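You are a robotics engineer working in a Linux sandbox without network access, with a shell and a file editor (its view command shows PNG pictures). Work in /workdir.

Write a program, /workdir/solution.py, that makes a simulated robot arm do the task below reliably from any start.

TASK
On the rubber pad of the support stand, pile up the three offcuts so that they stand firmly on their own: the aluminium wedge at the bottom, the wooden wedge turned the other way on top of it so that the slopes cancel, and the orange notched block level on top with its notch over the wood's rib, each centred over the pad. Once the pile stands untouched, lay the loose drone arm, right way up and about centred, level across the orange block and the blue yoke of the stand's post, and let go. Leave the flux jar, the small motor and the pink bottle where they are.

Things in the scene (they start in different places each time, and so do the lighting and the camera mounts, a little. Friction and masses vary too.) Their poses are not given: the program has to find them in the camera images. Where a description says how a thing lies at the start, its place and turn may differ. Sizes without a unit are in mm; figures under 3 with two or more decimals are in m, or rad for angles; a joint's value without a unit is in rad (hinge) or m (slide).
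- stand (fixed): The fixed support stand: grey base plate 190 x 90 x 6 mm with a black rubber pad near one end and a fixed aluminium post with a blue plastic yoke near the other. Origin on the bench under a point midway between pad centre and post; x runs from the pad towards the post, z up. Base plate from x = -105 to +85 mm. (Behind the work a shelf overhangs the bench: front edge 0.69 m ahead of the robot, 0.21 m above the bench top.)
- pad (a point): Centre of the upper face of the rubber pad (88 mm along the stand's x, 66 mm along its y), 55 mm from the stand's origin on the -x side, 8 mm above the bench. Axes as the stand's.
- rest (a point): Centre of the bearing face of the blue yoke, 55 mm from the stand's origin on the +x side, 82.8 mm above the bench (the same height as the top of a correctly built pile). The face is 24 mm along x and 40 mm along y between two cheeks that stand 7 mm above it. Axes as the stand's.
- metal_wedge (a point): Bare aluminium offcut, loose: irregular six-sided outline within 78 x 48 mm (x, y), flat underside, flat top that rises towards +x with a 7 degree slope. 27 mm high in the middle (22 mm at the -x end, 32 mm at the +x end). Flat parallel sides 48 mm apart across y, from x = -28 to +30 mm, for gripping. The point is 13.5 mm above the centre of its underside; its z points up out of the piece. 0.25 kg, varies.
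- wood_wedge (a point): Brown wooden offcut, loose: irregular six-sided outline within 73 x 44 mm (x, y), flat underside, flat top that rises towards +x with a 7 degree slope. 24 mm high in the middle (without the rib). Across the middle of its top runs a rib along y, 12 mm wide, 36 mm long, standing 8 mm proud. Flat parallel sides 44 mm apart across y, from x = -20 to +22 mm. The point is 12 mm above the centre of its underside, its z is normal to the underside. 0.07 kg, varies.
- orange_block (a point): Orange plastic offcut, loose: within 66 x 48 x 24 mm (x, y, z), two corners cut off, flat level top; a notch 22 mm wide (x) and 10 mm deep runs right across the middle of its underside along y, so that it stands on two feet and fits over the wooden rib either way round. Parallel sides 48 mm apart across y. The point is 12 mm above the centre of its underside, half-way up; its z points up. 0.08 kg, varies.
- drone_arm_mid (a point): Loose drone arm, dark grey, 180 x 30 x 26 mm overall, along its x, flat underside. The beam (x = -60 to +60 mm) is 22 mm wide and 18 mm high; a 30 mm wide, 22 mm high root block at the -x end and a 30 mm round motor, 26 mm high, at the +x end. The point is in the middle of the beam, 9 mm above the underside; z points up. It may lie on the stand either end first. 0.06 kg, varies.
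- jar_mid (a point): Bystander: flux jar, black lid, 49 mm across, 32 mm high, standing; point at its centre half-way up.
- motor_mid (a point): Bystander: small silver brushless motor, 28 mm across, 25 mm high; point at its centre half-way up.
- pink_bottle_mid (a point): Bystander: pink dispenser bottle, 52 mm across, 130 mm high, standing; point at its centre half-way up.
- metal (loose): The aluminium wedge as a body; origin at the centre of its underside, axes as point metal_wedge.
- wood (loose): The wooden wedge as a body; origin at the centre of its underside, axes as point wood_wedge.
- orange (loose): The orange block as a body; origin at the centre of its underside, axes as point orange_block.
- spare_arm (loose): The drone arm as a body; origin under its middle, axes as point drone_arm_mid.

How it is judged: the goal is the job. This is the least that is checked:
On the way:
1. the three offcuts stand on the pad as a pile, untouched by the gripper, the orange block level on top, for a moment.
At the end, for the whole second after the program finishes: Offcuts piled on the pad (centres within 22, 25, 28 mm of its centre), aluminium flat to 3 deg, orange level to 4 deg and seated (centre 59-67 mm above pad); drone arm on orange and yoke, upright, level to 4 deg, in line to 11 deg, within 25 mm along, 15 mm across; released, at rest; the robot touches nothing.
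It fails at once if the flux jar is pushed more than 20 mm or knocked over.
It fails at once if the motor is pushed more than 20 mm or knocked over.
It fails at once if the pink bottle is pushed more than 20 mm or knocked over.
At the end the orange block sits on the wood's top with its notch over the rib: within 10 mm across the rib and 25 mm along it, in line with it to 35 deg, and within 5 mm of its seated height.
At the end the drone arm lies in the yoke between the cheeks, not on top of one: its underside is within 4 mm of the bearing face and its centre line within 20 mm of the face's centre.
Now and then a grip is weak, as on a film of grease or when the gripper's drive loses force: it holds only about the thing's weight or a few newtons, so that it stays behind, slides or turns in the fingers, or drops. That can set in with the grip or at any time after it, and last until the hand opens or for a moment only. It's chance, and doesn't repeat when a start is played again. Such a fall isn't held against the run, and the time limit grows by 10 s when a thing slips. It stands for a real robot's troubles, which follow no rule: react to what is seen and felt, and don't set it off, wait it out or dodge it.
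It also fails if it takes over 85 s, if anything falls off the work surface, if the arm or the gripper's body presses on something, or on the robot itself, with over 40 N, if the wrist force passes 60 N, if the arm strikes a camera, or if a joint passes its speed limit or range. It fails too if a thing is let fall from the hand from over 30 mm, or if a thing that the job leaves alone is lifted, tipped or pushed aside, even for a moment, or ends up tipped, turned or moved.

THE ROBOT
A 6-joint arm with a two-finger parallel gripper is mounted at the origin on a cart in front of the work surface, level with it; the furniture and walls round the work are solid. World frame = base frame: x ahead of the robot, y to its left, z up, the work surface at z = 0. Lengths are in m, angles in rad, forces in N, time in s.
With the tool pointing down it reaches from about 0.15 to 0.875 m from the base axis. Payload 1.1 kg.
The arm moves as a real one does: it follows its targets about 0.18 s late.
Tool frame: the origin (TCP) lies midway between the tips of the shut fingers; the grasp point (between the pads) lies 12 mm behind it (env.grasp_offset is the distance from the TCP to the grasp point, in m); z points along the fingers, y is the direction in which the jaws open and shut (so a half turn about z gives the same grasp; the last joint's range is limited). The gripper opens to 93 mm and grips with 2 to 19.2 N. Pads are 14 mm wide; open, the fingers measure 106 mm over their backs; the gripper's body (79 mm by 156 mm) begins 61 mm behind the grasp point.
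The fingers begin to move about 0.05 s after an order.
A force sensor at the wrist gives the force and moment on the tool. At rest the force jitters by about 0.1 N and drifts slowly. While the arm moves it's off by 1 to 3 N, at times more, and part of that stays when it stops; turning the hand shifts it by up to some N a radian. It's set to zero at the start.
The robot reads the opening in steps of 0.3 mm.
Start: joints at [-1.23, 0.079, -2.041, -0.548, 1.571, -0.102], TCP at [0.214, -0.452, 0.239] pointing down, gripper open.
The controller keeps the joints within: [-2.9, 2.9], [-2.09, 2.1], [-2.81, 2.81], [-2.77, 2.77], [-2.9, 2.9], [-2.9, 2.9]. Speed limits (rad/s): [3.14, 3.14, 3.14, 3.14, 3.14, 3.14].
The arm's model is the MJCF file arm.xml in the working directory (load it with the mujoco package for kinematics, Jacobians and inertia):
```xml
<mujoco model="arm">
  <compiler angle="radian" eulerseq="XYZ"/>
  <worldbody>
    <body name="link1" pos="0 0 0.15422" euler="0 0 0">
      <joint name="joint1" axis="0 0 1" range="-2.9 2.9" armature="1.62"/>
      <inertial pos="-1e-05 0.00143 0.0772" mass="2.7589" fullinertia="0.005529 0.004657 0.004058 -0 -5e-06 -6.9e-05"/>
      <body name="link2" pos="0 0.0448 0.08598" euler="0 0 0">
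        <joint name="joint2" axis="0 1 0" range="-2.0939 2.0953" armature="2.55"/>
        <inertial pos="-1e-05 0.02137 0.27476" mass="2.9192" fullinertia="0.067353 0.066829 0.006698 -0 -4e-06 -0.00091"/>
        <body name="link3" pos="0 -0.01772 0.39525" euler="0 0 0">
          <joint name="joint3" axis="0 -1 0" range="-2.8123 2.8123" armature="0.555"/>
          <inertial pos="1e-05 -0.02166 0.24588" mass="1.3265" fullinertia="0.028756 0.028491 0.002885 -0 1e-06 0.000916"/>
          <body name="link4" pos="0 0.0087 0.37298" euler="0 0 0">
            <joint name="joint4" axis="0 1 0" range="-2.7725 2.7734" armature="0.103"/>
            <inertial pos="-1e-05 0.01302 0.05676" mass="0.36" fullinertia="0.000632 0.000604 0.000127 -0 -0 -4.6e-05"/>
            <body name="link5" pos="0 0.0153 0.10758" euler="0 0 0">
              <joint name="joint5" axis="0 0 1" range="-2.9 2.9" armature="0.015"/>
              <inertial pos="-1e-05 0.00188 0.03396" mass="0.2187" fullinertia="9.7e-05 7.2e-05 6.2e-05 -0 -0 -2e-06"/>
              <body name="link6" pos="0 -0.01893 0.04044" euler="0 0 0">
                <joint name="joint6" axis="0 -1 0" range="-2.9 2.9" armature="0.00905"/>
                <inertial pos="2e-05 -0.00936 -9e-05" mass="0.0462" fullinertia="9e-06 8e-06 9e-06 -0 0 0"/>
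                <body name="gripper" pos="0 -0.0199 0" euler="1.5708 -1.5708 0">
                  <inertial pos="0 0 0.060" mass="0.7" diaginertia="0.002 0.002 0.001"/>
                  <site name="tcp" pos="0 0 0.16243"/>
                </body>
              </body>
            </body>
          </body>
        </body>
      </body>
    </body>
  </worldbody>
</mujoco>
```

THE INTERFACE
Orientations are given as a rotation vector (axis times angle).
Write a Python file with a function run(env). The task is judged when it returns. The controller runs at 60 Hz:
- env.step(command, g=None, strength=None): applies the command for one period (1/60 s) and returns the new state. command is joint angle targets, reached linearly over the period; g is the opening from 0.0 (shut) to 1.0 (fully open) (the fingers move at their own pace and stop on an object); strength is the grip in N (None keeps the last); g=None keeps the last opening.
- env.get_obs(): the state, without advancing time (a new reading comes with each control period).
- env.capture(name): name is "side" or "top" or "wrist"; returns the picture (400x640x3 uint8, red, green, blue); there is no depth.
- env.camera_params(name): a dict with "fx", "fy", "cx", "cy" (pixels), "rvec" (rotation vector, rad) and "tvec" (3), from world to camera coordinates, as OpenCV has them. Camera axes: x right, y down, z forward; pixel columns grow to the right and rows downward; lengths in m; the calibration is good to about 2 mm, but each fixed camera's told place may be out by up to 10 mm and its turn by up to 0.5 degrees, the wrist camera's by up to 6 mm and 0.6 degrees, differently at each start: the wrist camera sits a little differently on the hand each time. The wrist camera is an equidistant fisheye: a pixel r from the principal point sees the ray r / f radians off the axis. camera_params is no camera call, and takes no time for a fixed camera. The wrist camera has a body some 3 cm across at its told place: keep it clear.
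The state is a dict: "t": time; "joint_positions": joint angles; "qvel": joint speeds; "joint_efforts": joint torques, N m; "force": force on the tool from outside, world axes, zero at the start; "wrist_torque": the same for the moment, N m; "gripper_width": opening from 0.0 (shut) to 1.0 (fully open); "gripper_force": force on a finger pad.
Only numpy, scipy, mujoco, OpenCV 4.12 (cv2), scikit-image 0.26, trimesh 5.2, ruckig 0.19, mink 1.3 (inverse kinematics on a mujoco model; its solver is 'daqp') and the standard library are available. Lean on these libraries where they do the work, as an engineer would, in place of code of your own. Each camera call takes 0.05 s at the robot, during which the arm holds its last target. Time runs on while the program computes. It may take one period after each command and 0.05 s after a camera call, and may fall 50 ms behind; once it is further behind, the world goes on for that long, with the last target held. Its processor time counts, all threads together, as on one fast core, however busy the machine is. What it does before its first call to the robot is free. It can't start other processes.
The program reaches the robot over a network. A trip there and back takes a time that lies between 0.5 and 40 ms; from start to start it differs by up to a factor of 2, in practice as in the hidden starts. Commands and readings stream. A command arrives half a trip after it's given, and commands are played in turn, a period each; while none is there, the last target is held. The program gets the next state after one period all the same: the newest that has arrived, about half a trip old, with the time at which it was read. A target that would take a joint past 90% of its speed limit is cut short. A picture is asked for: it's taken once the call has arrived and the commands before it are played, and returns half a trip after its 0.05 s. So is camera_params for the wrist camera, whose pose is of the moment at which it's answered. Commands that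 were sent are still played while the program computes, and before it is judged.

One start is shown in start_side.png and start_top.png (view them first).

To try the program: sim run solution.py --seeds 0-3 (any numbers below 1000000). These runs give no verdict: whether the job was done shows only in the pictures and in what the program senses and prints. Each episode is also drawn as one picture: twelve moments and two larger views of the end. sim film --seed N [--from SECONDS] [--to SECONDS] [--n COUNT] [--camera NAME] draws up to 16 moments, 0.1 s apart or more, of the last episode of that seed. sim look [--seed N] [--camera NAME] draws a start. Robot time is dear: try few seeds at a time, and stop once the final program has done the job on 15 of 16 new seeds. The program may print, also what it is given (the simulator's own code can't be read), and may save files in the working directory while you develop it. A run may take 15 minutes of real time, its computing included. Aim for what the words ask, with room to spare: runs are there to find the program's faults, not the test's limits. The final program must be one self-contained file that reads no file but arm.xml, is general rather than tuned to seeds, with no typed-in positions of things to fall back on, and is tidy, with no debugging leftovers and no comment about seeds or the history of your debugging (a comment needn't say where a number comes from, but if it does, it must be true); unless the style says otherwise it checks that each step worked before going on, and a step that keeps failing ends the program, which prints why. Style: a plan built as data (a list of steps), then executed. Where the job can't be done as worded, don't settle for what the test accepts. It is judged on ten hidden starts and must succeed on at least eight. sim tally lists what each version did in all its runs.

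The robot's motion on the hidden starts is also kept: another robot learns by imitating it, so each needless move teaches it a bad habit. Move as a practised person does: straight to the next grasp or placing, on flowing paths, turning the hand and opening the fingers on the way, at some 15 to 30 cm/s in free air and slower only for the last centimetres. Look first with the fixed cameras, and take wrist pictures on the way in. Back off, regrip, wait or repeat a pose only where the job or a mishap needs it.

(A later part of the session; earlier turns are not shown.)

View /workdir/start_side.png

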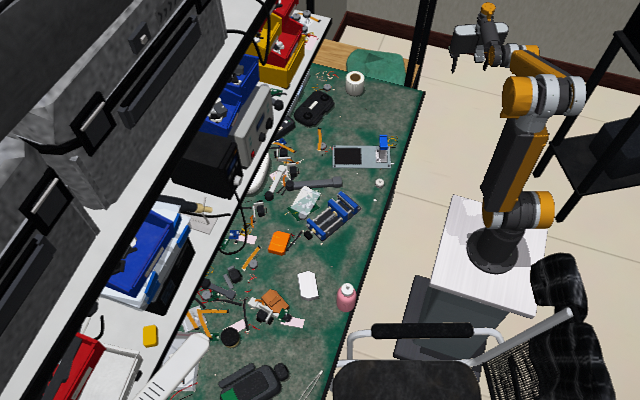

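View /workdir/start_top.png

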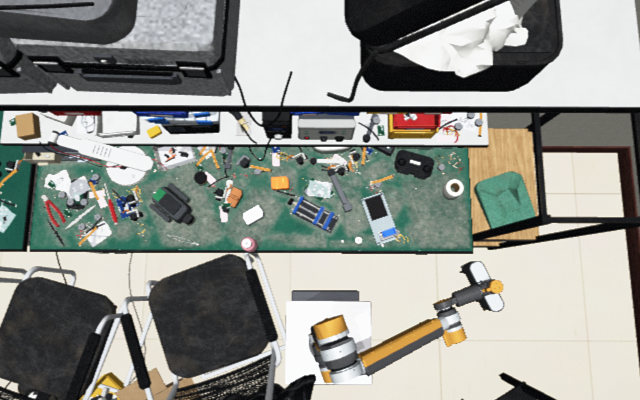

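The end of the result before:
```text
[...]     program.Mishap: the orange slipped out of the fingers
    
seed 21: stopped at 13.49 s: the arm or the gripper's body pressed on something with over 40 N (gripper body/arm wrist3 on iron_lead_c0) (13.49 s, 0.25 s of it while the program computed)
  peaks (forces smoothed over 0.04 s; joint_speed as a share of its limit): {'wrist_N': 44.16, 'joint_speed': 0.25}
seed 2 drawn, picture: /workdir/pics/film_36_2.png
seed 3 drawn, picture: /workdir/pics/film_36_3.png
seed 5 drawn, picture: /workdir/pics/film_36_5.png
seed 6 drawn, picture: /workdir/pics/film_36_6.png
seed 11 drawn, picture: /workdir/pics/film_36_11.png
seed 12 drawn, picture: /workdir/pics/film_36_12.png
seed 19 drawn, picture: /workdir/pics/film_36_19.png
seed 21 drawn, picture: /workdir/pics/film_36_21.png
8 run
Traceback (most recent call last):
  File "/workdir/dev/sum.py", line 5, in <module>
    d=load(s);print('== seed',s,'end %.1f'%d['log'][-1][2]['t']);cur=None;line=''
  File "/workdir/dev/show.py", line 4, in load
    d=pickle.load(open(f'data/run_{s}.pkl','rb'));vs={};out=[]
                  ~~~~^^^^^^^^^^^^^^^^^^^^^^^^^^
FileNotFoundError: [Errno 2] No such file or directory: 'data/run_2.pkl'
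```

```bash
cd /workdir; python dev/sum.py 3 5 6 11 12 19; sed -i 's/    except Exception: print(traceback.format_exc()\[-700:\])/    except BaseException: print(traceback.format_exc()[-400:])/; s/except Exception: end = {}/except BaseException: end = {}/' dev/harness.py; sim film --seed 2 --from 3.5 --to 4.1 --n 4 --camera side; sim film --seed 21 --from 12.6 --to 13.5 --n 6 --camera wrist
python - <<'E'
import pickle,cv2,numpy as np
ims=[]
for s in (2,21):
    d=pickle.load(open(f'data/start_{s}.pkl','rb'))
    ims.append(np.hstack([cv2.resize(d['side'][0][170:310,160:320],(640,560),interpolation=cv2.INTER_CUBIC),cv2.resize(d['top'][0][90:230,190:350],(640,560),interpolation=cv2.INTER_CUBIC)]))
for s in (3,19):
    e=pickle.load(open(f'data/run_{s}.pkl','rb'))['end'];ims.append(np.hstack([e['wrist'][0],e['side'][0]]))
cv2.imwrite('pics/o.png',np.vstack(ims)[...,::-1])
E
```

View /workdir/pics/o.png

```text
== seed 3 end 20.3
pick metal 0.375 awk 0.0 h0.095 0.72/2 0.90/24 |in hand [-0.271 0.128 5.808]
place metal 4.7 h0.095 0.87/52 0.81/77 0.70/101 |touch 8.317 -0.074 0.67/101 |seat error [ 0.264 -0.087 0.013] on stand [-55.264 0.087 8.013] tilt 0.073
pick wood 8.542 awk 0.0 h0.095 0.91/107 0.93/107 0.96/107 |in hand [-0.182 -0.117 5.741]
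place wood 11.992 h0.095 0.93/107 0.92/107 0.82/107 |touch 16.083 0.075 0.71/107 |seat error [0.081 0.233 0.117] on stand [-57.038 0.34 35.197] tilt 7.063
pick orange 16.308 awk 0.0 h0.095 0.86/41 0.84/47 0.95/50 |in hand [0.063 0.329 5.818]
place orange 19.325 h0.095
   FORCE DROPS [(19.52, 19.0, 10.9), (19.71, 5.9, 0.0)]
== seed 5 end 30.4
pick metal 0.467 awk 17.516 h0.135 0.86/20 |in hand [ 9.762 -0.033 2.586]
place metal 5.0 h0.135 0.71/32 0.44/50 0.52/63 |touch 9.167 -0.272 0.36/67 |seat error [0.343 0.308 0.197] on stand [-54.657 0.308 8.197] tilt 0.169
pick wood 9.4 awk 0.0 h0.095 0.83/95 0.87/114 |in hand [-0.289 0.057 5.808]
place wood 12.458 h0.095 0.89/114 0.91/114 0.91/114 |touch 15.883 0.126 0.94/114 |seat error [ 0.468 -0.483 0.185] on stand [-54.337 1.302 34.853] tilt 6.963
pick orange 16.108 awk 0.0 h0.095 0.84/2 0.87/8 0.97/14 |in hand [-0.043 -0.199 5.789]
place orange 19.875 h0.095 0.95/25 0.96/35 0.90/46 |touch 23.892 1.362 0.91/57 |seat error [0.662 0.107 1.29 ] on stand [-57.961 1.526 59.652] tilt 0.199
pick drone arm 24.125 awk 0.253 h0.095 0.48/107 0.61/107 0.66/107 |in hand [-0.04 -0.227 3.74 ]
place drone arm 26.458 h0.095 0.54/107 0.65/107 |touch 29.225 0.287 0.66/107 |seat error [0.735 0.352 0.704] on stand [-0.735 -0.352 83.504] tilt 0.004 0.65/107
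== seed 6 end 16.5
pick metal 0.442 awk 0.0 h0.095 0.85/33 0.77/58 |in hand [-0.177 -0.151 5.711]
place metal 4.708 h0.095 0.86/90 0.87/120 0.73/120 |touch 8.6 -0.747 0.93/120 |seat error [ 0.288 -0.101 -0.659] on stand [-55.288 0.101 7.341] tilt 0.106
pick wood 8.825 awk 16.627 h0.215 0.32/22 0.45/9 0.59/4 |in hand [9.501 0.376 3.027]
place wood 13.233 h0.215 0.69/31 h0.155 0.77/66 h0.095 0.57/86
== seed 11 end 34.1
pick metal 0.342 awk 0.0 h0.095 0.51/9 0.60/22 |in hand [ 0.063 -0.005 5.715]
place metal 4.95 h0.135 0.51/25 0.60/36 0.61/44 |touch 9.633 0.034 0.88/64 |seat error [-0.401 -0.266 0.04 ] on stand [-55.401 -0.266 8.04 ] tilt 0.061
pick wood 9.858 awk 0.0 h0.115 0.74/107 0.87/107 |in hand [-0.258 -0.037 5.78 ]
place wood 13.783 h0.135 0.94/107 0.92/107 0.92/107 |touch 18.3 -0.492 0.92/107 |seat error [ 2.165 -0.721 -0.521] on stand [-56.935 1.474 34.554] tilt 6.966
pick orange 18.525 awk 1.383 h0.095 0.71/9 0.59/9 0.79/5 |in hand [0.084 0.278 5.093]
place orange 22.4 h0.095 0.93/4 0.93/13 0.91/22 |touch 26.675 0.428 0.94/32 |seat error [0.403 0.197 0.401] on stand [-60.868 2.06 59.295] tilt 0.16
pick drone arm 26.908 awk 0.0 h0.095 0.61/41 0.51/43 |in hand [-0.03 -0.145 3.695]
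place drone arm 29.725 h0.095 0.63/37 0.61/35 0.61/35 |touch 32.875 -0.132 0.77/36 |seat error [0.144 0.331 0.344] on stand [-0.144 -0.331 83.144] tilt 0.185 0.76/47
== seed 12 end 16.5
pick metal 0.3 awk 0.0 h0.095 0.77/15 |in hand [-0.183 -0.031 5.765]
place metal 4.517 h0.135 0.83/44 0.65/63 0.69/85 |touch 8.85 -0.561 0.90/120 |seat error [ 0.35 -0.107 -0.352] on stand [-55.35 0.107 7.648] tilt 0.074
pick wood 9.05 awk 0.0 h0.095 0.46/11 0.40/22 |in hand [-0.201 0.045 5.875]
place wood 13.167 h0.095 0.91/54 h0.095 0.88/92 h0.095 0.91/130
== seed 19 end 21.3
pick metal 0.333 awk 0.0 h0.095 0.76/12 0.62/30 0.58/51 |in hand [ 9.403 -0.81 2.895]
place metal 4.2 h0.135 0.55/73 0.45/85 0.71/121 |touch 7.992 0.398 0.58/121 |seat error [-0.558 0.386 -0.104] on stand [-54.442 -0.386 7.896] tilt 0.097
pick wood 8.208 awk 0.0 h0.095 0.40/29 0.54/24 |in hand [-3.199 -0.231 5.502]
place wood 12.258 h0.175 0.89/45 0.86/64 0.88/85 |touch 16.908 -0.118 0.92/109 |seat error [ 0.27 0.037 -0.42 ] on stand [-58.655 0.322 34.705] tilt 7.096
pick orange 17.125 awk 0.0 h0.095 0.76/5 0.66/12 0.52/17 |in hand [-0.285 -0.124 5.923]
place orange 20.358 h0.095
   FORCE DROPS [(20.57, 19.0, 10.7), (20.59, 10.7, 6.0)]
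picture: /workdir/pics/part_1_2.png
picture: /workdir/pics/part_2_21.png
```

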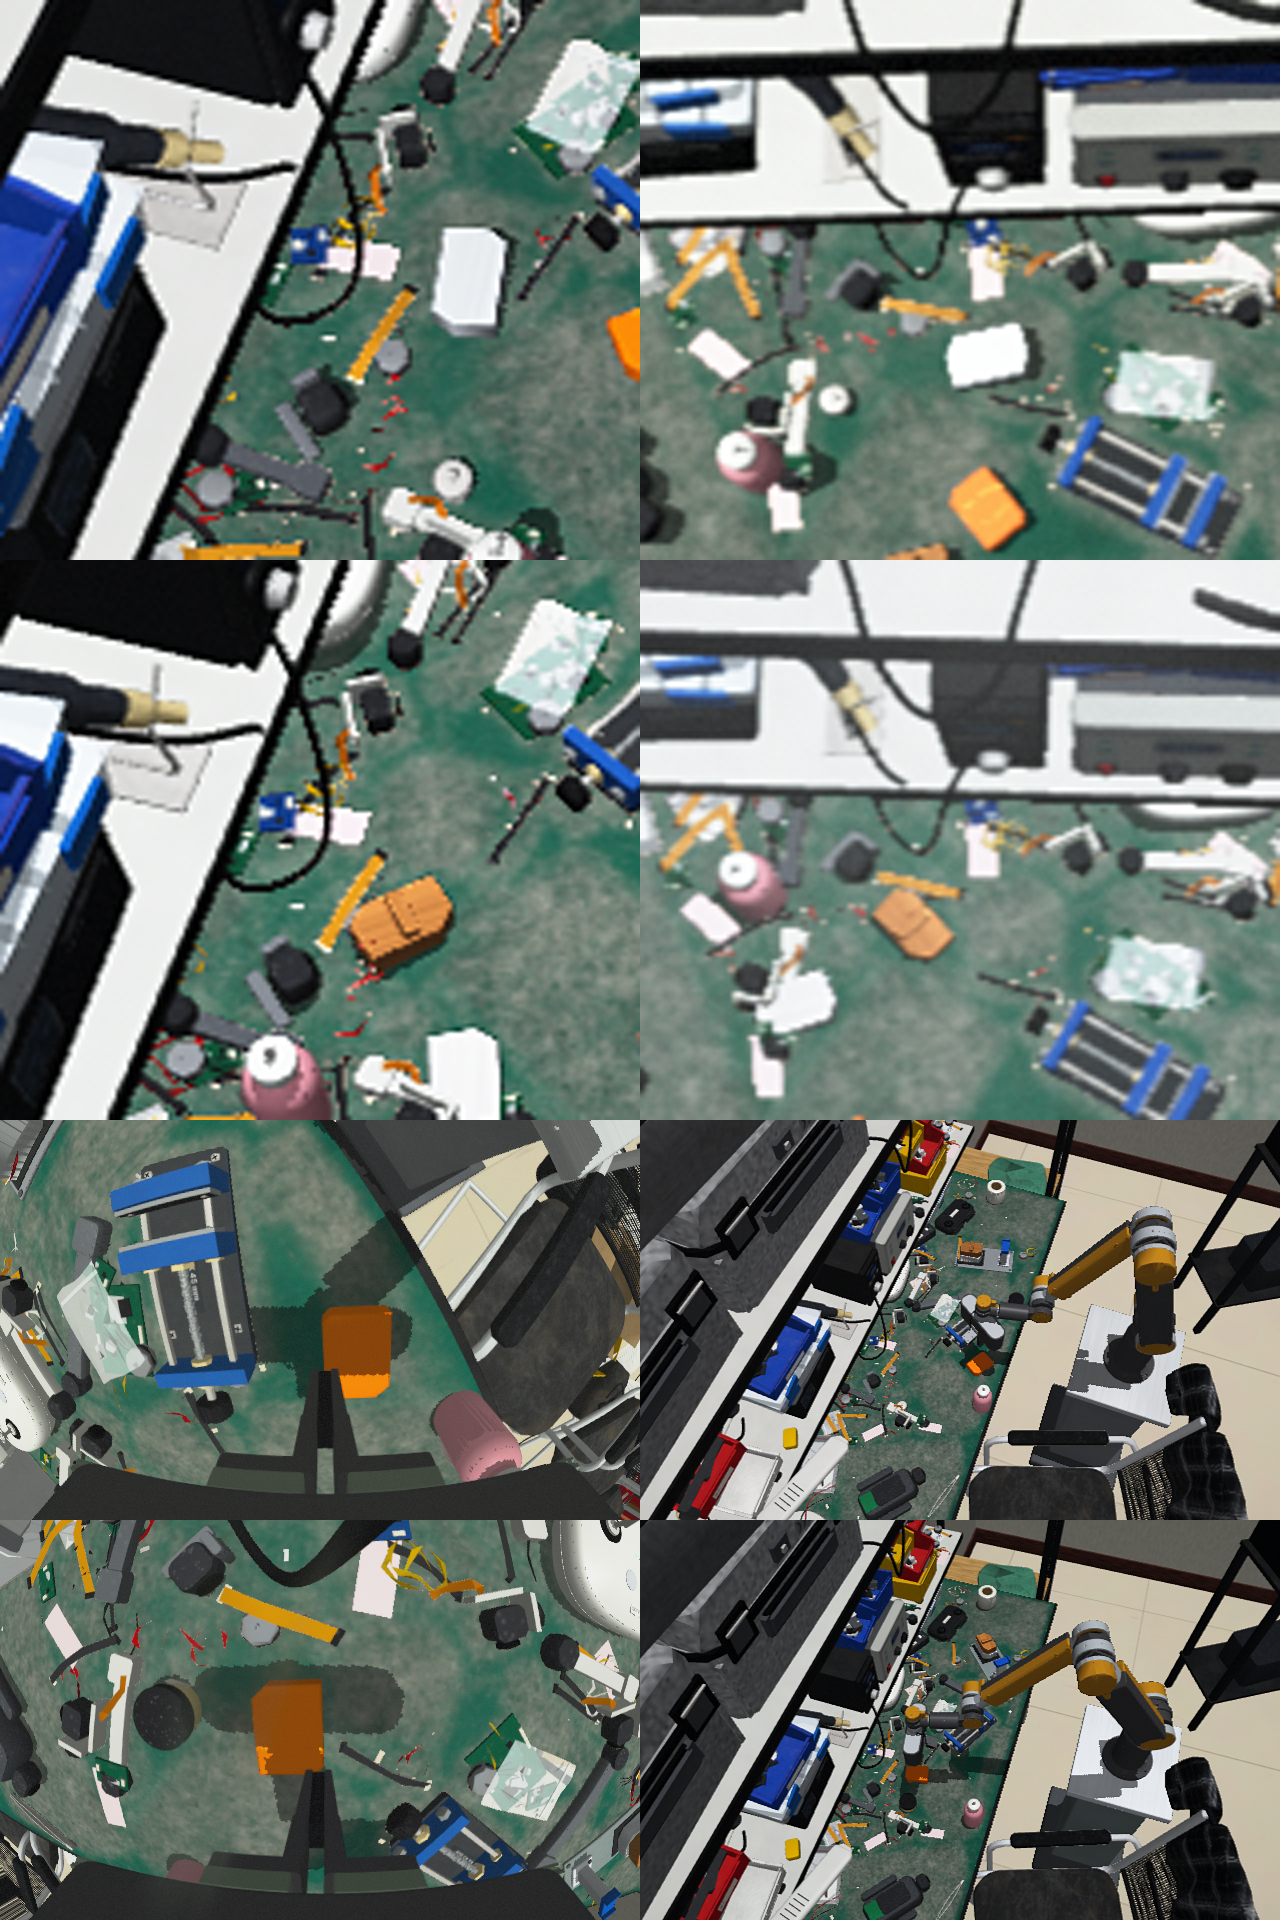

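```bash
cd /workdir; cat > dev/lead.py <<'E'
import sys;sys.path.insert(0,'dev')
from show import *
G=np.stack(np.meshgrid(np.arange(.6,.74,.002),np.arange(.16,.36,.002),np.arange(.04,.26,.002),indexing='ij'),-1);P=G.reshape(-1,3)
hit=np.zeros(len(P));n=hit.copy();V=[]
for s in (3,5,6,11,12,16,19):
    d=load(s);seen=set()
    for tr,v,*_ in d['recs']:
        if id(v) in seen:continue
        seen.add(id(v));C=inverse(v.hand@tr.mount);c=apply(C,np.array([.67,.26,.14]));u=tr.camera.project(c)
        if np.linalg.norm(c)>.5 or not(0<u[0]<640 and 0<u[1]<300):continue
        V.append((tr,v,C));u=np.int32(tr.camera.project(apply(C,P)).round());ok=(u[:,0]>=0)&(u[:,0]<640)&(u[:,1]>=0)&(u[:,1]<310)
        n+=ok;hit[ok]+=v.rgb.max(2)[u[ok,1],u[ok,0]]<42
sc=(hit/(n+2)).reshape(G.shape[:3]);print(len(V))
for j in range(0,100,2):
    i,k=np.unravel_index(sc[:,j,:83].argmax(),(70,83));print(G[i,j,k].round(3),sc[i,j,k].round(2),end=' | ')
ims=[]
for tr,v,C in V[::max(1,len(V)//6)][:6]:ims.append((255*(v.rgb/255)**.7).astype('u1'))
f=lambda a:cv2.cvtColor(cv2.resize(np.uint8(a.T[::-1]*255),(640,500)),cv2.COLOR_GRAY2RGB)
cv2.imwrite('pics/o.png',np.vstack([np.hstack([f(sc.max(a)) for a in range(3)]),np.hstack(ims[:3]),np.hstack(ims[3:])])[...,::-1])
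E
python dev/lead.py; python dev/trace.py 3 2 19.3 19.9; python dev/trace.py 19 2 20.4 20.9;  python dev/show.py 12 | sed -n '/place metal/,$p' | grep -v 'stand\|drone\|orange'; python dev/show.py 6 | sed -n '/place metal/,$p' | grep -v 'stand\|drone\|orange'
```

View /workdir/pics/o.png

```text
19
[0.702 0.16  0.204] 0.67 | [0.702 0.164 0.204] 0.57 | [0.702 0.168 0.204] 0.57 | [0.702 0.172 0.204] 0.57 | [0.702 0.176 0.204] 0.57 | [0.702 0.18  0.204] 0.57 | [0.702 0.184 0.204] 0.5 | [0.702 0.188 0.204] 0.5 | [0.734 0.192 0.186] 0.6 | [0.73  0.196 0.19 ] 0.6 | [0.728 0.2   0.19 ] 0.6 | [0.714 0.204 0.196] 0.6 | [0.706 0.208 0.202] 0.6 | [0.702 0.212 0.204] 0.6 | [0.702 0.216 0.204] 0.6 | [0.678 0.22  0.2  ] 0.5 | [0.68  0.224 0.204] 0.67 | [0.672 0.228 0.172] 0.79 | [0.674 0.232 0.166] 0.87 | [0.672 0.236 0.142] 0.9 | [0.67  0.24  0.132] 0.9 | [0.668 0.244 0.12 ] 0.9 | [0.668 0.248 0.108] 0.9 | [0.67  0.252 0.096] 0.9 | [0.67  0.256 0.09 ] 0.9 | [0.672 0.26  0.084] 0.9 | [0.674 0.264 0.078] 0.9 | [0.678 0.268 0.074] 0.9 | [0.68  0.272 0.072] 0.9 | [0.684 0.276 0.072] 0.9 | [0.688 0.28  0.07 ] 0.9 | [0.692 0.284 0.072] 0.85 | [0.696 0.288 0.07 ] 0.84 | [0.704 0.292 0.07 ] 0.82 | [0.708 0.296 0.074] 0.82 | [0.724 0.3   0.092] 0.83 | [0.65  0.304 0.2  ] 0.6 | [0.65  0.308 0.202] 0.6 | [0.716 0.312 0.148] 0.67 | [0.654 0.316 0.196] 0.6 | [0.708 0.32  0.168] 0.6 | [0.708 0.324 0.162] 0.6 | [0.708 0.328 0.156] 0.6 | [0.648 0.332 0.182] 0.5 | [0.646 0.336 0.178] 0.5 | [0.646 0.34  0.182] 0.5 | [0.648 0.344 0.178] 0.5 | [0.648 0.348 0.18 ] 0.5 | [0.644 0.352 0.188] 0.5 | [0.722 0.356 0.054] 0.54 | 19.31 [412.  171.9   5.2] [412.3 171.8   6. ] F [ 0.1 -0.4 -0.2] M [-0.01  0.02  0.  ] w49.3 f0.0
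19.34 [412.  171.9   5.8] [412.4 171.8   6. ] F [-2.6 -1.9  4.6] M [-0.2   0.52 -0.01] w47.8 f19.0
19.38 [412.  171.9   7. ] [412.4 171.8   6. ] F [-2.5 -1.8  4.4] M [-0.22  0.51  0.01] w47.8 f19.0
19.41 [412.  171.9   8.4] [412.4 171.8   6. ] F [-2.7 -2.1  4.6] M [-0.26  0.53  0.01] w47.8 f19.0
19.44 [412.  171.9  11.4] [412.4 171.8   6. ] F [-2.6 -2.1  4.7] M [-0.27  0.52  0.  ] w47.8 f19.0
19.48 [412.  171.9  15.4] [412.4 171.8   6. ] F [-0.7 -1.6  2.4] M [-0.19  0.19 -0.  ] w47.8 f19.0
19.51 [412.  171.9  20.4] [412.  171.7   6.1] F [ 0.  -0.7 -1.3] M [0.   0.02 0.  ] w47.8 f19.0
19.54 [412.  171.9  26.3] [411.7 171.7   6.7] F [ 0.5 -0.4 -1.5] M [0.   0.02 0.01] w47.8 f8.0
19.57 [412.  171.9  33.3] [411.7 171.7   8.2] F [ 0.4 -0.2 -1.3] M [0.   0.01 0.  ] w47.8 f6.3
19.61 [412.  171.9  41.3] [411.8 171.7  10.8] F [ 0.1  0.  -1.2] M [ 0.  0. -0.] w47.8 f6.0
19.64 [412.  171.9  49.8] [411.9 171.8  14.3] F [ 0.4 -0.1 -1. ] M [0.01 0.02 0.  ] w47.8 f5.9
19.68 [412.4 171.   57.5] [411.9 171.8  18.7] F [ 0.3  0.3 -1.1] M [ 0.01  0.02 -0.  ] w47.8 f5.9
19.71 [413.6 168.3  64.4] [412.  171.8  23.9] F [-0.  -0.6 -1. ] M [-0.    0.03 -0.  ] w43.0 f0.0
19.74 [415.5 163.8  70.9] [412.2 171.9  30.1] F [ 0.3 -0.2 -0.4] M [0.   0.02 0.  ] w23.7 f0.0
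19.77 [417.8 158.4  76. ] [412.5 171.9  36.9] F [ 0.4 -1.2  0.3] M [0.03 0.01 0.01] w11.7 f0.0
19.81 [419.9 153.4  79.6] [412.8 171.5  43.8] F [ 1.7 -0.9  0.6] M [0.04 0.02 0.  ] w5.7 f0.0
19.84 [421.5 149.5  82. ] [413.3 170.1  50.6] F [ 0.5 -0.3 -0.2] M [0.04 0.04 0.  ] w3.0 f0.0
19.88 [422.6 147.   83.4] [414.3 167.8  57.2] F [-0.1  0.6 -0.1] M [0.04 0.03 0.01] w1.5 f0.0

20.41 [580.2 244.3   6.9] [580.5 244.2   6. ] F [-2.1 -1.   2.5] M [-0.22  0.31 -0.02] w47.8 f19.0
20.44 [580.2 244.3   8.3] [580.5 244.3   6. ] F [-2.1 -0.9  2.5] M [-0.24  0.32 -0.02] w47.8 f19.0
20.48 [580.2 244.3  11.3] [580.5 244.2   6. ] F [-2.  -1.   2.3] M [-0.24  0.32 -0.02] w47.8 f19.0
20.51 [580.2 244.3  15.3] [580.5 244.3   6. ] F [-1.4 -0.7  1.8] M [-0.19  0.21 -0.02] w47.8 f19.0
20.54 [580.2 244.3  20.2] [580.3 244.2   6. ] F [-0.2  0.3 -1.4] M [ 0.02 -0.02  0.  ] w47.8 f19.0
20.57 [580.2 244.3  26.2] [579.9 244.2   6.6] F [-0.7  0.1 -2.3] M [ 0.   -0.   -0.01] w47.8 f10.7
20.61 [580.2 244.3  33.2] [579.9 244.2   8.2] F [-1.   0.7 -1.7] M [-0.02 -0.02  0.  ] w47.8 f3.7
20.64 [580.2 244.3  41.2] [579.9 244.2  11. ] F [-0.5  0.3 -1.2] M [-0.03 -0.01 -0.  ] w47.8 f2.5
20.68 [580.2 244.3  49.7] [580.  244.2  14.8] F [-0.9  0.1 -1.6] M [-0.05 -0.02 -0.01] w47.8 f2.3
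20.71 [580.1 243.4  57.4] [580.1 244.2  19.6] F [-1.2 -0.2 -1.4] M [-0.07 -0.02 -0.  ] w47.8 f2.2
20.74 [579.8 240.5  64.2] [580.2 244.3  25.4] F [-1.1 -0.8 -1.3] M [ 0.01 -0.01  0.  ] w40.3 f0.0
20.77 [579.2 236.   70.4] [580.4 244.4  32. ] F [-0.4  0.6 -0.6] M [ 0.01 -0.02 -0.  ] w21.3 f0.0
20.81 [578.5 230.9  74.9] [580.6 244.4  39. ] F [-0.1 -0.1 -0.8] M [ 0.04 -0.01 -0.01] w10.5 f0.0
20.84 [577.9 226.4  78.2] [580.6 244.   46.2] F [-0.5  1.  -0.3] M [ 0.05 -0.01 -0.01] w5.1 f0.0
20.88 [577.5 223.   80.1] [580.5 242.6  53.2] F [-0.2  1.3  0.1] M [ 0.05 -0.02 -0.  ] w2.7 f0.0

place metal 4.517
  path 0.135 3.782 0.774 cost 5.996 [ 0.548 -0.311  0.014 -0.001 -0.     0.    -0.642]
  look 5.133 [0.493 0.287 0.069]
    metal q0.83 n70 s44 d[0.1 0.1 0. ] r[-0.   0.1  0.5] v4
  look 7.0 [ 0.539 -0.2    0.135]
    metal q0.65 n69 s64 d[ 0. -0. -0.] r[-0.   0.1  0.2] v5
  look 7.5 [ 0.547 -0.299  0.082]
    metal q0.69 n69 s85 d[ 0.1 -0.  -0. ] r[-0.   0.   0.1] v6
  touch 8.85 -0.561
  look 9.05 [ 0.548 -0.311  0.014]
    metal q0.90 n87 s121 d[ 0.1 -0.1  0.2] r[-0.   0.1  0.3] v7
pick wood 9.05
  grasp cost 1.612 [ 0.561  0.439  0.005 -0.     0.     0.    -0.262] awk 0.0
  path 0.095 3.521 0.868
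  look 10.4 [ 0.553 -0.095  0.096]
    metal q0.85 n103 s121 d[ 0.  -0.1 -0.1] r[ 0.1 -0.   0. ] v8
  look 11.4 [0.558 0.175 0.097]
  look 11.917 [0.561 0.306 0.097]
    wood q0.46 n80 s12 d[ 2.7  0.7 -0.1] r[  -0.     0.  -169.9] v10
  look 12.25 [0.561 0.384 0.091]
    wood q0.40 n82 s22 d[ 0.1 -0.4 -0. ] r[-0.   0.  -1.1] v11
  gripped 13.167 43.889 16.908
  in hand [-0.201  0.045  5.875]
place wood 13.167
  path 0.095 4.07 0.849 cost 60.659 [ 0.548 -0.311  0.041 -0.07  -0.098  0.     2.509]
  look 13.817 [0.558 0.427 0.068]
    wood q0.91 n67 s54 d[ 0.3 -0.1  0. ] r[-0.   0.  -0.4] v12
  path 0.095 3.549 0.706 cost 61.371 [ 0.548 -0.312  0.041 -0.07  -0.098  0.     2.515]
  look 15.0 [0.557 0.294 0.095]
    wood q0.88 n67 s93 d[ 0. -0.  0.] r[-0.   0.  -0.1] v13
  path 0.095 3.065 0.565 cost 61.029 [ 0.548 -0.312  0.041 -0.071 -0.097  0.     2.517]
  look 16.067 [0.555 0.153 0.095]
    wood q0.91 n67 s130 d[0.2 0.  0.1] r[-0.  0. -0.] v14
place metal 4.708
  path 0.095 3.307 0.629 cost 6.743 [ 0.549 -0.219  0.014  0.001  0.001 -0.    -0.309]
  look 5.342 [0.514 0.285 0.065]
    metal q0.86 n73 s90 d[-0.1 -0.  -0.4] r[0.  0.1 0. ] v5
    wood q0.48 n86 s22 d[1.3 0.2 0. ] r[-0.   0.   0.6] v5
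  look 6.733 [ 0.54  -0.085  0.096]
    metal q0.87 n71 s121 d[ 0.  0. -0.] r[-0.   0.1 -0.1] v6
  look 7.233 [ 0.548 -0.196  0.073]
    metal q0.73 n73 s121 d[ 0. -0. -0.] r[-0.  0.  0.] v7
  touch 8.6 -0.747
  look 8.825 [ 0.55  -0.219  0.014]
    metal q0.93 n82 s121 d[ 0.1 -0.1  0.1] r[-0.   0.1  0.3] v8
pick wood 8.825
  grasp cost 21.575 [ 0.543  0.436  0.007 -0.518  0.301  0.     1.044] awk 16.627
  path 0.215 3.812 0.954
  look 10.475 [ 0.547 -0.008  0.216]
  look 11.475 [0.546 0.262 0.218]
    wood q0.32 n50 s22 d[0.5 1.6 0. ] r[-0.   0.   0.7] v10
  look 12.0 [0.545 0.387 0.188]
    wood q0.45 n93 s9 d[7.3 2.7 0. ] r[ 0.   0.  -0.7] v11
  look 12.333 [0.543 0.422 0.125]
    wood q0.59 n96 s5 d[-0.2  0.2  0.1] r[ -0.   -0.  178.3] v12
  gripped 13.233 43.889 16.859
  in hand [9.501 0.376 3.027]
place wood 13.233
  path 0.215 4.687 0.922 cost 42.214 [ 0.555 -0.22   0.043 -0.214 -0.687  0.    -3.445]
  look 13.925 [0.542 0.427 0.078]
    wood q0.69 n68 s32 d[-0.8 -0.2  0.6] r[ 0.  -0.   0.1] v13
  path 0.155 4.133 0.706 cost 42.13 [ 0.555 -0.22   0.042 -0.215 -0.688  0.    -3.447]
  look 14.975 [0.544 0.348 0.154]
    wood q0.77 n68 s67 d[ 0.1 -0.   0. ] r[-0. -0.  0.] v14
  path 0.095 3.674 0.536 cost 41.755 [ 0.555 -0.22   0.042 -0.216 -0.688  0.    -3.448]
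  look 16.1 [0.547 0.198 0.146]
    wood q0.57 n68 s87 d[ 0.2 -0.   0. ] r[-0.  -0.1  0. ] v15
```

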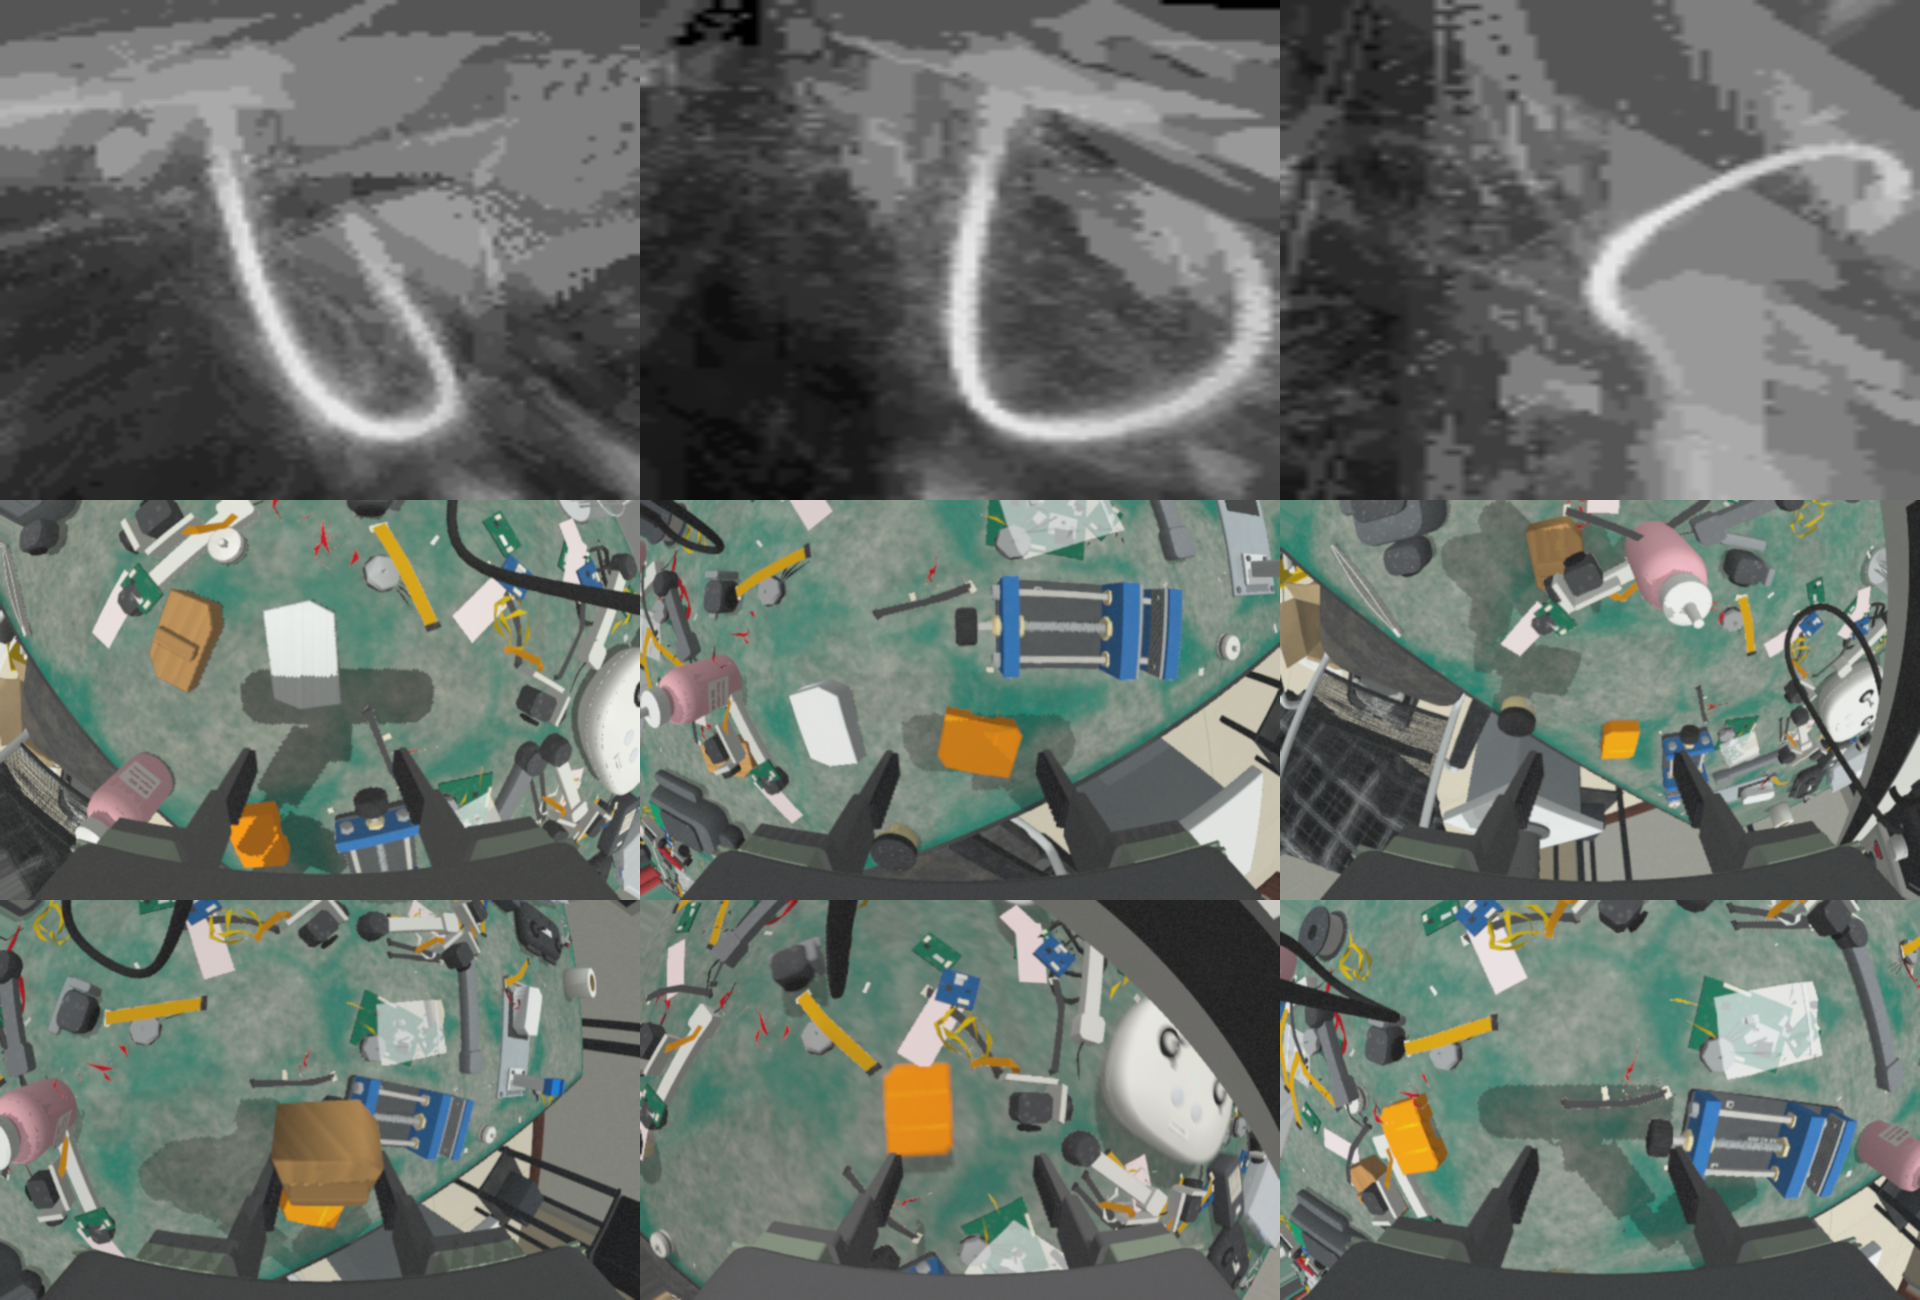

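```bash
cd /workdir; cat dev/lib.py > dev/probe.py; cat >> dev/probe.py <<'E'
def run(env):
    r=Robot(env);r.jaws=.01
    def go(w,v=.25):
        a=to_waypoint(r.target);w=np.array(w,float);n=int(60*max(.35,np.linalg.norm((w-a)[:3])/v*1.3,abs(w-a)[3:].max()))
        for i in range(1,n+1):r.step(from_waypoint(a+(w-a)*ease(i/n)))
    go([.55,.17,.15,0,0,0,-1.57]);go([.55,.19,.02,0,0,0,-1.57])
    for y,z,ln in [(y,.008,0) for y in(.245,.22,.2,.185,.27,.29,.31,.33)]+[(.23,.008,-.6),(.27,.008,.6)]:
        w=np.array([.568,y,z,-ln,0,0,-1.57]);a=to_waypoint(r.target);a[0]=.568;go(a,.15);go(w,.12);r.settle();f0=r.force.copy();m0=r.state['wrist_torque']
        while w[0]<.635 and np.linalg.norm(r.force-f0)<2.2:
            w[0]+=.011/60;r.step(from_waypoint(w))
        print(y,ln,'x %.4f'%r.hand[0,3],(r.state['force']-f0).round(1),(r.state['wrist_torque']-m0).round(2))
        r.step(pose(-.003*X)@r.hand)
E
sim run dev/probe.py --seeds 20; python dev/show.py 11 | sed -n '/place wood/,/pick drone/p' | grep -v ' stand q\|drone'; python dev/show.py 5 '[4,5,6,7,8,9]' >/dev/null
```

View /workdir/pics/o.png

```text
seed 20: ran (66.93 s)
  peaks (forces smoothed over 0.04 s; joint_speed as a share of its limit): {'wrist_N': 9.38, 'joint_speed': 0.44}
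  printed:
    0.245 0 x 0.5909 [-4.8 -0.3  2.4] [-0.06  0.18 -0.06]
    0.22 0 x 0.5944 [-4.2 -0.6  1.6] [ 0.01 -0.01  0.01]
    0.2 0 x 0.6331 [-0.   0.4 -0.4] [ 0.02  0.   -0.  ]
    0.185 0 x 0.6331 [ 0.1  0.2 -0.4] [ 0.   -0.01  0.  ]
    0.27 0 x 0.5955 [-3.6  0.4  1.1] [0.03 0.25 0.01]
    0.29 0 x 0.6164 [-2.6  1.1  0.6] [0.07 0.16 0.05]
    0.31 0 x 0.6331 [0.2 0.2 0.2] [-0.02 -0.01 -0.01]
    0.33 0 x 0.6331 [-0.4  1.3 -0.6] [ 0.13  0.05 -0.02]
    0.23 -0.6 x 0.6331 [-0.2  0.2  0.4] [ 0.   -0.01  0.01]
    0.27 0.6 x 0.6331 [ 1.1 -0.6  0.2] [-0.01 -0.   -0.01]
seed 20 drawn, picture: /workdir/pics/film_37_20.png
1 run
place wood 13.783
  path 0.135 3.868 0.799 cost 0.4 [ 0.524 -0.351  0.041  0.097  0.075 -0.    -0.89 ]
  look 14.408 [0.44  0.288 0.069]
    wood q0.94 n78 s107 d[ 0.4 -0.2 -0.2] r[-0.  -0.   0.1] v13
  look 16.375 [ 0.508 -0.223  0.136]
    wood q0.92 n78 s107 d[ 0. -0. -0.] r[-0.  -0.1  0. ] v14
    metal q0.54 n104 s47 d[-3.7  3.2  0.1] r[ 0.  -0.  -0.3] v14
  look 16.933 [ 0.522 -0.335  0.105]
    wood q0.92 n79 s107 d[ 0. -0.  0.] r[-0.  0. -0.] v15
    metal q0.80 n77 s53 d[-0.1 -0.9  0. ] r[ 0.   0.  -0.3] v15
  touch 18.3 -0.492
  look 18.525 [ 0.524 -0.355  0.041]
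    wood q0.92 n96 s107 d[ 0.2  0.  -0.1] r[-0.1 -0.   0. ] v16
    metal q0.89 n41 s56 d[ 1.6 -0.8  0.2] r[-0.  -0.   0.2] v16
  seat error [ 2.165 -0.721 -0.521] on stand [-56.935   1.474  34.554] tilt 6.966
pick orange 18.525
  grasp cost 2.788 [ 0.642  0.182  0.005  0.     0.    -0.     0.683] awk 1.383
  path 0.095 3.269 0.659
  look 19.2 [ 0.53  -0.334  0.094]
    metal q0.75 n64 s51 d[ 0.4 -2.4  0. ] r[ 0.1 -0.   0.3] v17
    wood q0.54 n86 s107 d[-0.2 -0.1  0. ] r[-0. -0.  0.] v17
  look 20.208 [ 0.587 -0.074  0.102]
    orange q0.71 n95 s10 d[ 0.3 -1.6  0. ] r[-0.  -0.  -1.1] v18
    wood q0.61 n75 s107 d[ 0.5 -0.   0.4] r[ 0.1  0.  -0. ] v18
  look 20.742 [0.614 0.057 0.099]
    orange q0.59 n95 s10 d[-1.8 -0.4 -0.2] r[ 0.   0.  -1.4] v19
  look 21.15 [0.633 0.147 0.086]
    orange q0.79 n72 s5 d[1.3 2.3 0.3] r[-0.   0.  -1.4] v20
  gripped 22.4 47.797 19.006
  in hand [0.084 0.278 5.093]
place orange 22.4
  path 0.095 3.844 0.652 cost 0.639 [ 0.526 -0.358  0.064  0.    -0.003  0.    -0.9  ]
  look 23.508 [0.638 0.165 0.076]
    orange q0.93 n61 s4 d[2.4 0.1 0.2] r[  -0.1   -0.  -179.9] v21
  look 24.967 [ 0.559 -0.21   0.114]
    orange q0.93 n60 s13 d[-0.   0.   0.2] r[-0.   0.1  0.1] v22
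    metal q0.82 n64 s57 d[-0.5  2.4  0.1] r[ 0. -0. -0.] v22
    wood q0.64 n91 s107 d[-0.  -0.3  0.2] r[-0.  -0.1  0. ] v22
  look 25.475 [ 0.534 -0.326  0.111]
    orange q0.91 n60 s23 d[0.  0.  0.1] r[ 0. -0. -0.] v23
    wood q0.61 n65 s107 d[ 0.1 -0.1  0. ] r[-0.  0. -0.] v23
  touch 26.675 0.428
  look 26.908 [ 0.527 -0.36   0.064]
    orange q0.94 n78 s32 d[ 0.2  0.1 -0. ] r[-0.  0. -0.] v24
    metal q0.91 n36 s54 d[0.2 0.1 0.1] r[-0.  -0.  -0.2] v24
  seat error [0.403 0.197 0.401] on stand [-60.868   2.06   59.295] tilt 0.16
```

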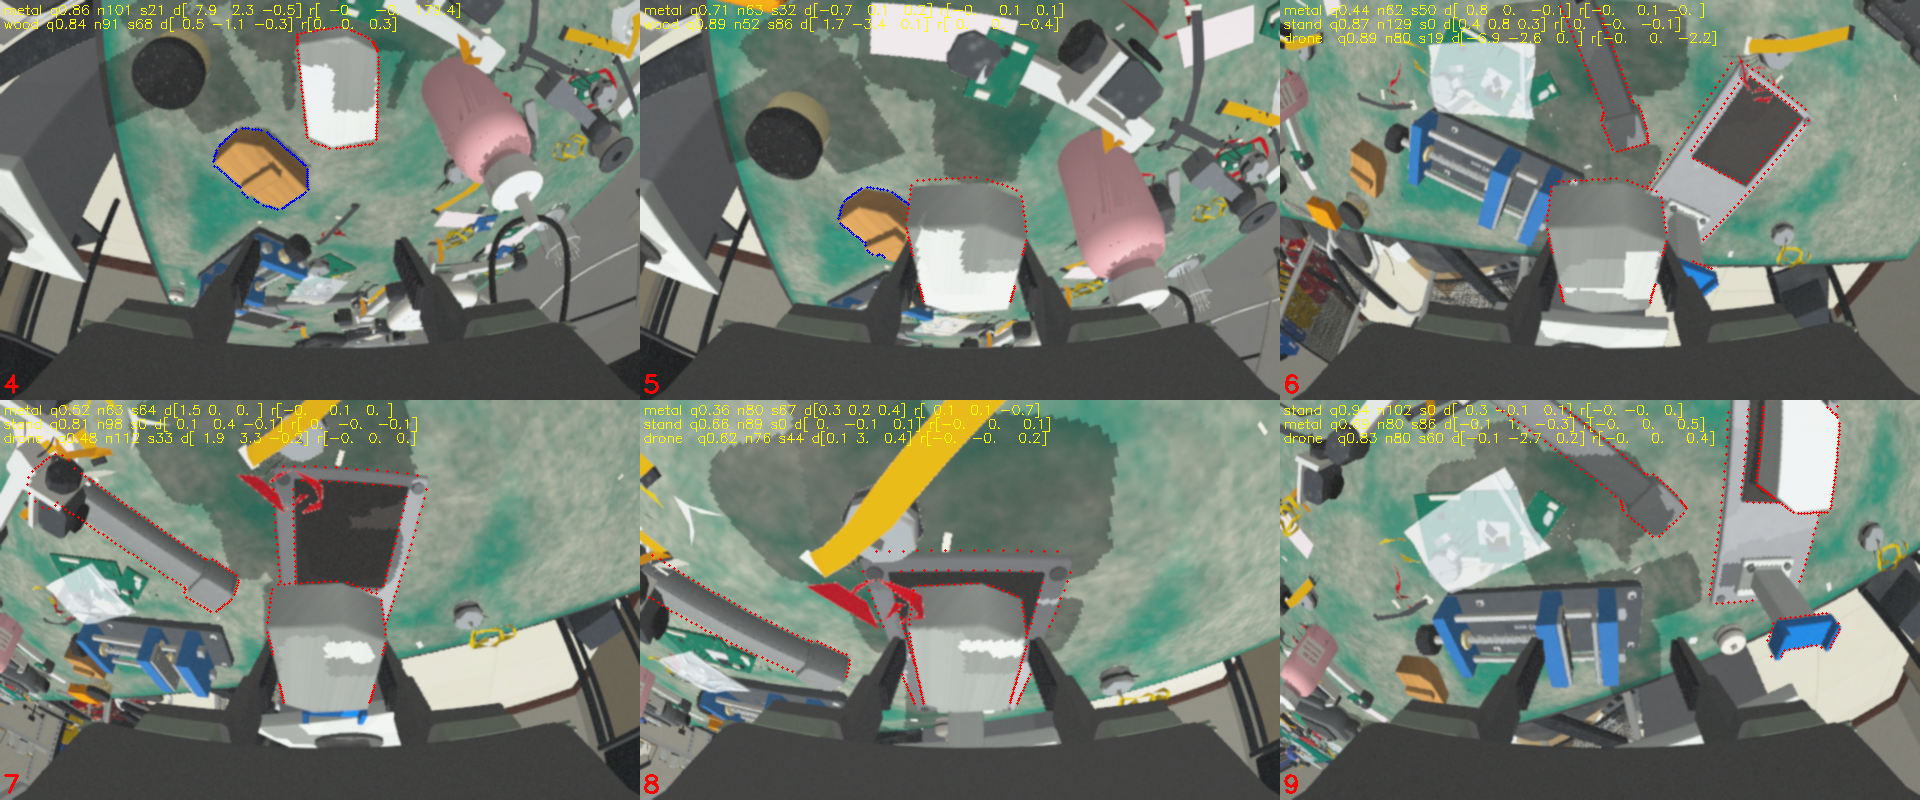

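```bash
cd /workdir; cat > dev/a5.py <<'E'
import sys;sys.path.insert(0,'dev')
from show import *
import inspect,textwrap
src=textwrap.dedent(inspect.getsource(Tracker.fit)).replace('0.003]','0.05]').replace('return Fit(T, step[:15], np.linalg','return Fit(T, step, np.linalg');ns=dict(vars(lib));exec(src,ns)
for s in (3,5,6,11,12,16,19):
    d=load(s);fin=d['recs'][-1][0];ts=np.array([l[2]['t'] for l in d['log']]);W=[p[1] for p in d['pics'] if p[0]=='wrist'];after=[0]+[float(n.split()[1]) for n in d['notes'] if isinstance(n,str) and 'look' in n]
    print('seed',s,'fing q%.2f'%d['recs'][0][3].quality,(d['recs'][1][0].mount[:3,3]*1e3).round(1),(fin.mount[:3,3]*1e3).round(1),fin.camera.focal[0].round(1),fin.camera.centre.round(1))
    for tr,v,n,f,_ in d['recs']:
        sp=np.linalg.norm(v.twist[0])
        if n=='stand' and sp>.12:
            tr.mount=fin.mount;tr.camera=fin.camera;tr.poses['stand']=fin.poses['stand'];tr.cov=fin.cov
            f=ns['fit'](tr,v,n,tr.poses[n],np.zeros(6));print('  %.0f(q%.2f)'%(f.step[-1]*1e3,f.quality),end='')
    print('\n   gaps',[round((a-ts[k-1])*1e3) for a,k in zip(after[1:],W[1:])])
E
python dev/a5.py; sed -i 's/^DEBUG.clear.*/sys.exit()/' dev/t_trk.py; python dev/t_trk.py | cut -c1-22 | tr '\n' ' '
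```

```text
seed 3 fing q0.70 [  74.9    0.1 -141.5] [  74.1   -0.9 -141.3] 309.5 [325.4 197.9]
  -10(q0.91)  0(q0.87)  -8(q0.74)  -1(q0.75)  0(q0.75)  -1(q0.76)  3(q0.68)  3(q0.85)  8(q0.79)  -2(q0.84)  0(q0.81)  0(q0.90)  -4(q0.88)  4(q0.81)
   gaps [83, 75, 83, 75, 83, 75, 75, 75, 75, 75, 75, 75, 75, 75, 75, 75, 75, 84, 75]
seed 5 fing q0.69 [  71.5   -0.8 -145.8] [  71.5   -2.1 -146.5] 310.0 [325.6 198.1]
  -9(q0.94)  -7(q0.80)  -9(q0.59)  -9(q0.88)  -8(q0.82)  2(q0.94)  5(q0.93)  6(q0.93)  -1(q0.84)  1(q0.82)  -0(q0.81)  -1(q0.79)  -7(q0.89)  -6(q0.89)
   gaps [84, 83, 84, 84, 83, 84, 83, 83, 75, 75, 75, 75, 75, 75, 75, 75, 75, 75, 75, 75, 75, 84, 83, 84, 83, 84, 83, 83, 83]
seed 6 fing q0.71 [  75.5   -1.5 -140.1] [  75.1   -2.4 -140.5] 310.7 [324.7 197.9]
  -1(q0.83)  1(q0.88)  4(q0.89)  -8(q0.72)  1(q0.78)  -3(q0.64)  -1(q0.68)
   gaps [67, 75, 67, 75, 67, 75, 66, 75, 67, 67, 75, 66, 75, 67, 75]
seed 11 fing q0.79 [  79.8   -0.4 -145.2] [  80.6   -0.6 -145.6] 309.9 [325.2 197.5]
  -2(q0.55)  -6(q0.74)  -15(q0.88)  -16(q0.64)  -2(q0.82)  -17(q0.60)  -6(q0.89)  -13(q0.74)  -8(q0.66)  -7(q0.70)  -7(q0.83)  -13(q0.73)  -15(q0.86)  -9(q0.73)  -13(q0.76)  -7(q0.68)
   gaps [75, 84, 75, 84, 75, 75, 83, 75, 83, 75, 75, 75, 75, 83, 75, 75, 75, 75, 84, 75, 75, 75, 75, 83, 75, 83, 75, 75, 84, 75, 83, 75]
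seed 12 fing q0.70 [  73.5    0.5 -140.6] [  73.4   -0.7 -140.7] 310.0 [324.3 197.7]
  0(q0.78)  -1(q0.88)  1(q0.88)  3(q0.81)
   gaps [67, 67, 66, 67, 66, 67, 67, 67, 67, 67, 67, 67, 67, 67, 67]
seed 16 fing q0.76 [  78.3    1.3 -141.1] [  78.     0.9 -141.6] 310.4 [324.4 197.8]
  -2(q0.86)  -1(q0.79)  -0(q0.85)  1(q0.88)  -1(q0.74)  1(q0.80)  -1(q0.77)  -0(q0.94)  1(q0.73)  -1(q0.77)  0(q0.89)  -1(q0.82)  2(q0.90)
   gaps [67, 67, 75, 67, 67, 75, 66, 75, 66, 66, 75, 67, 67, 75, 67, 75, 67, 66, 75, 67, 67, 75, 67, 75, 67, 66, 75, 67, 66]
seed 19 fing q0.75 [  77.     2.7 -143.5] [  78.3    2.2 -143.2] 309.9 [324.7 197.7]
  -8(q0.69)  -7(q0.60)  -11(q0.57)  -6(q0.73)  -1(q0.49)  -8(q0.57)  -13(q0.86)  -2(q0.78)  -3(q0.75)  -2(q0.68)  -3(q0.68)
   gaps [66, 66, 67, 66, 75, 67, 67, 66, 66, 67, 67, 67, 66, 67, 67, 67, 67, 66, 66]
0     finger q0.76 n14 1     finger q0.73 n14 2     finger q0.81 n14 3     finger q0.70 n14 4     finger q0.72 n14 5     finger q0.69 n14 6     finger q0.71 n14 7     finger q0.71 n14 8     finger q0.76 n14 9     finger q0.72 n14 10     finger q0.77 n1 11     finger q0.79 n1 12     finger q0.70 n1 13     finger q0.72 n1 14     finger q0.76 n1 15     finger q0.64 n1 16     finger q0.76 n1 17     finger q0.63 n1 18     finger q0.78 n1 19     finger q0.75 n1 20     finger q0.69 n1 21     finger q0.70 n1 22     finger q0.77 n1 23     finger q0.71 n1
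```

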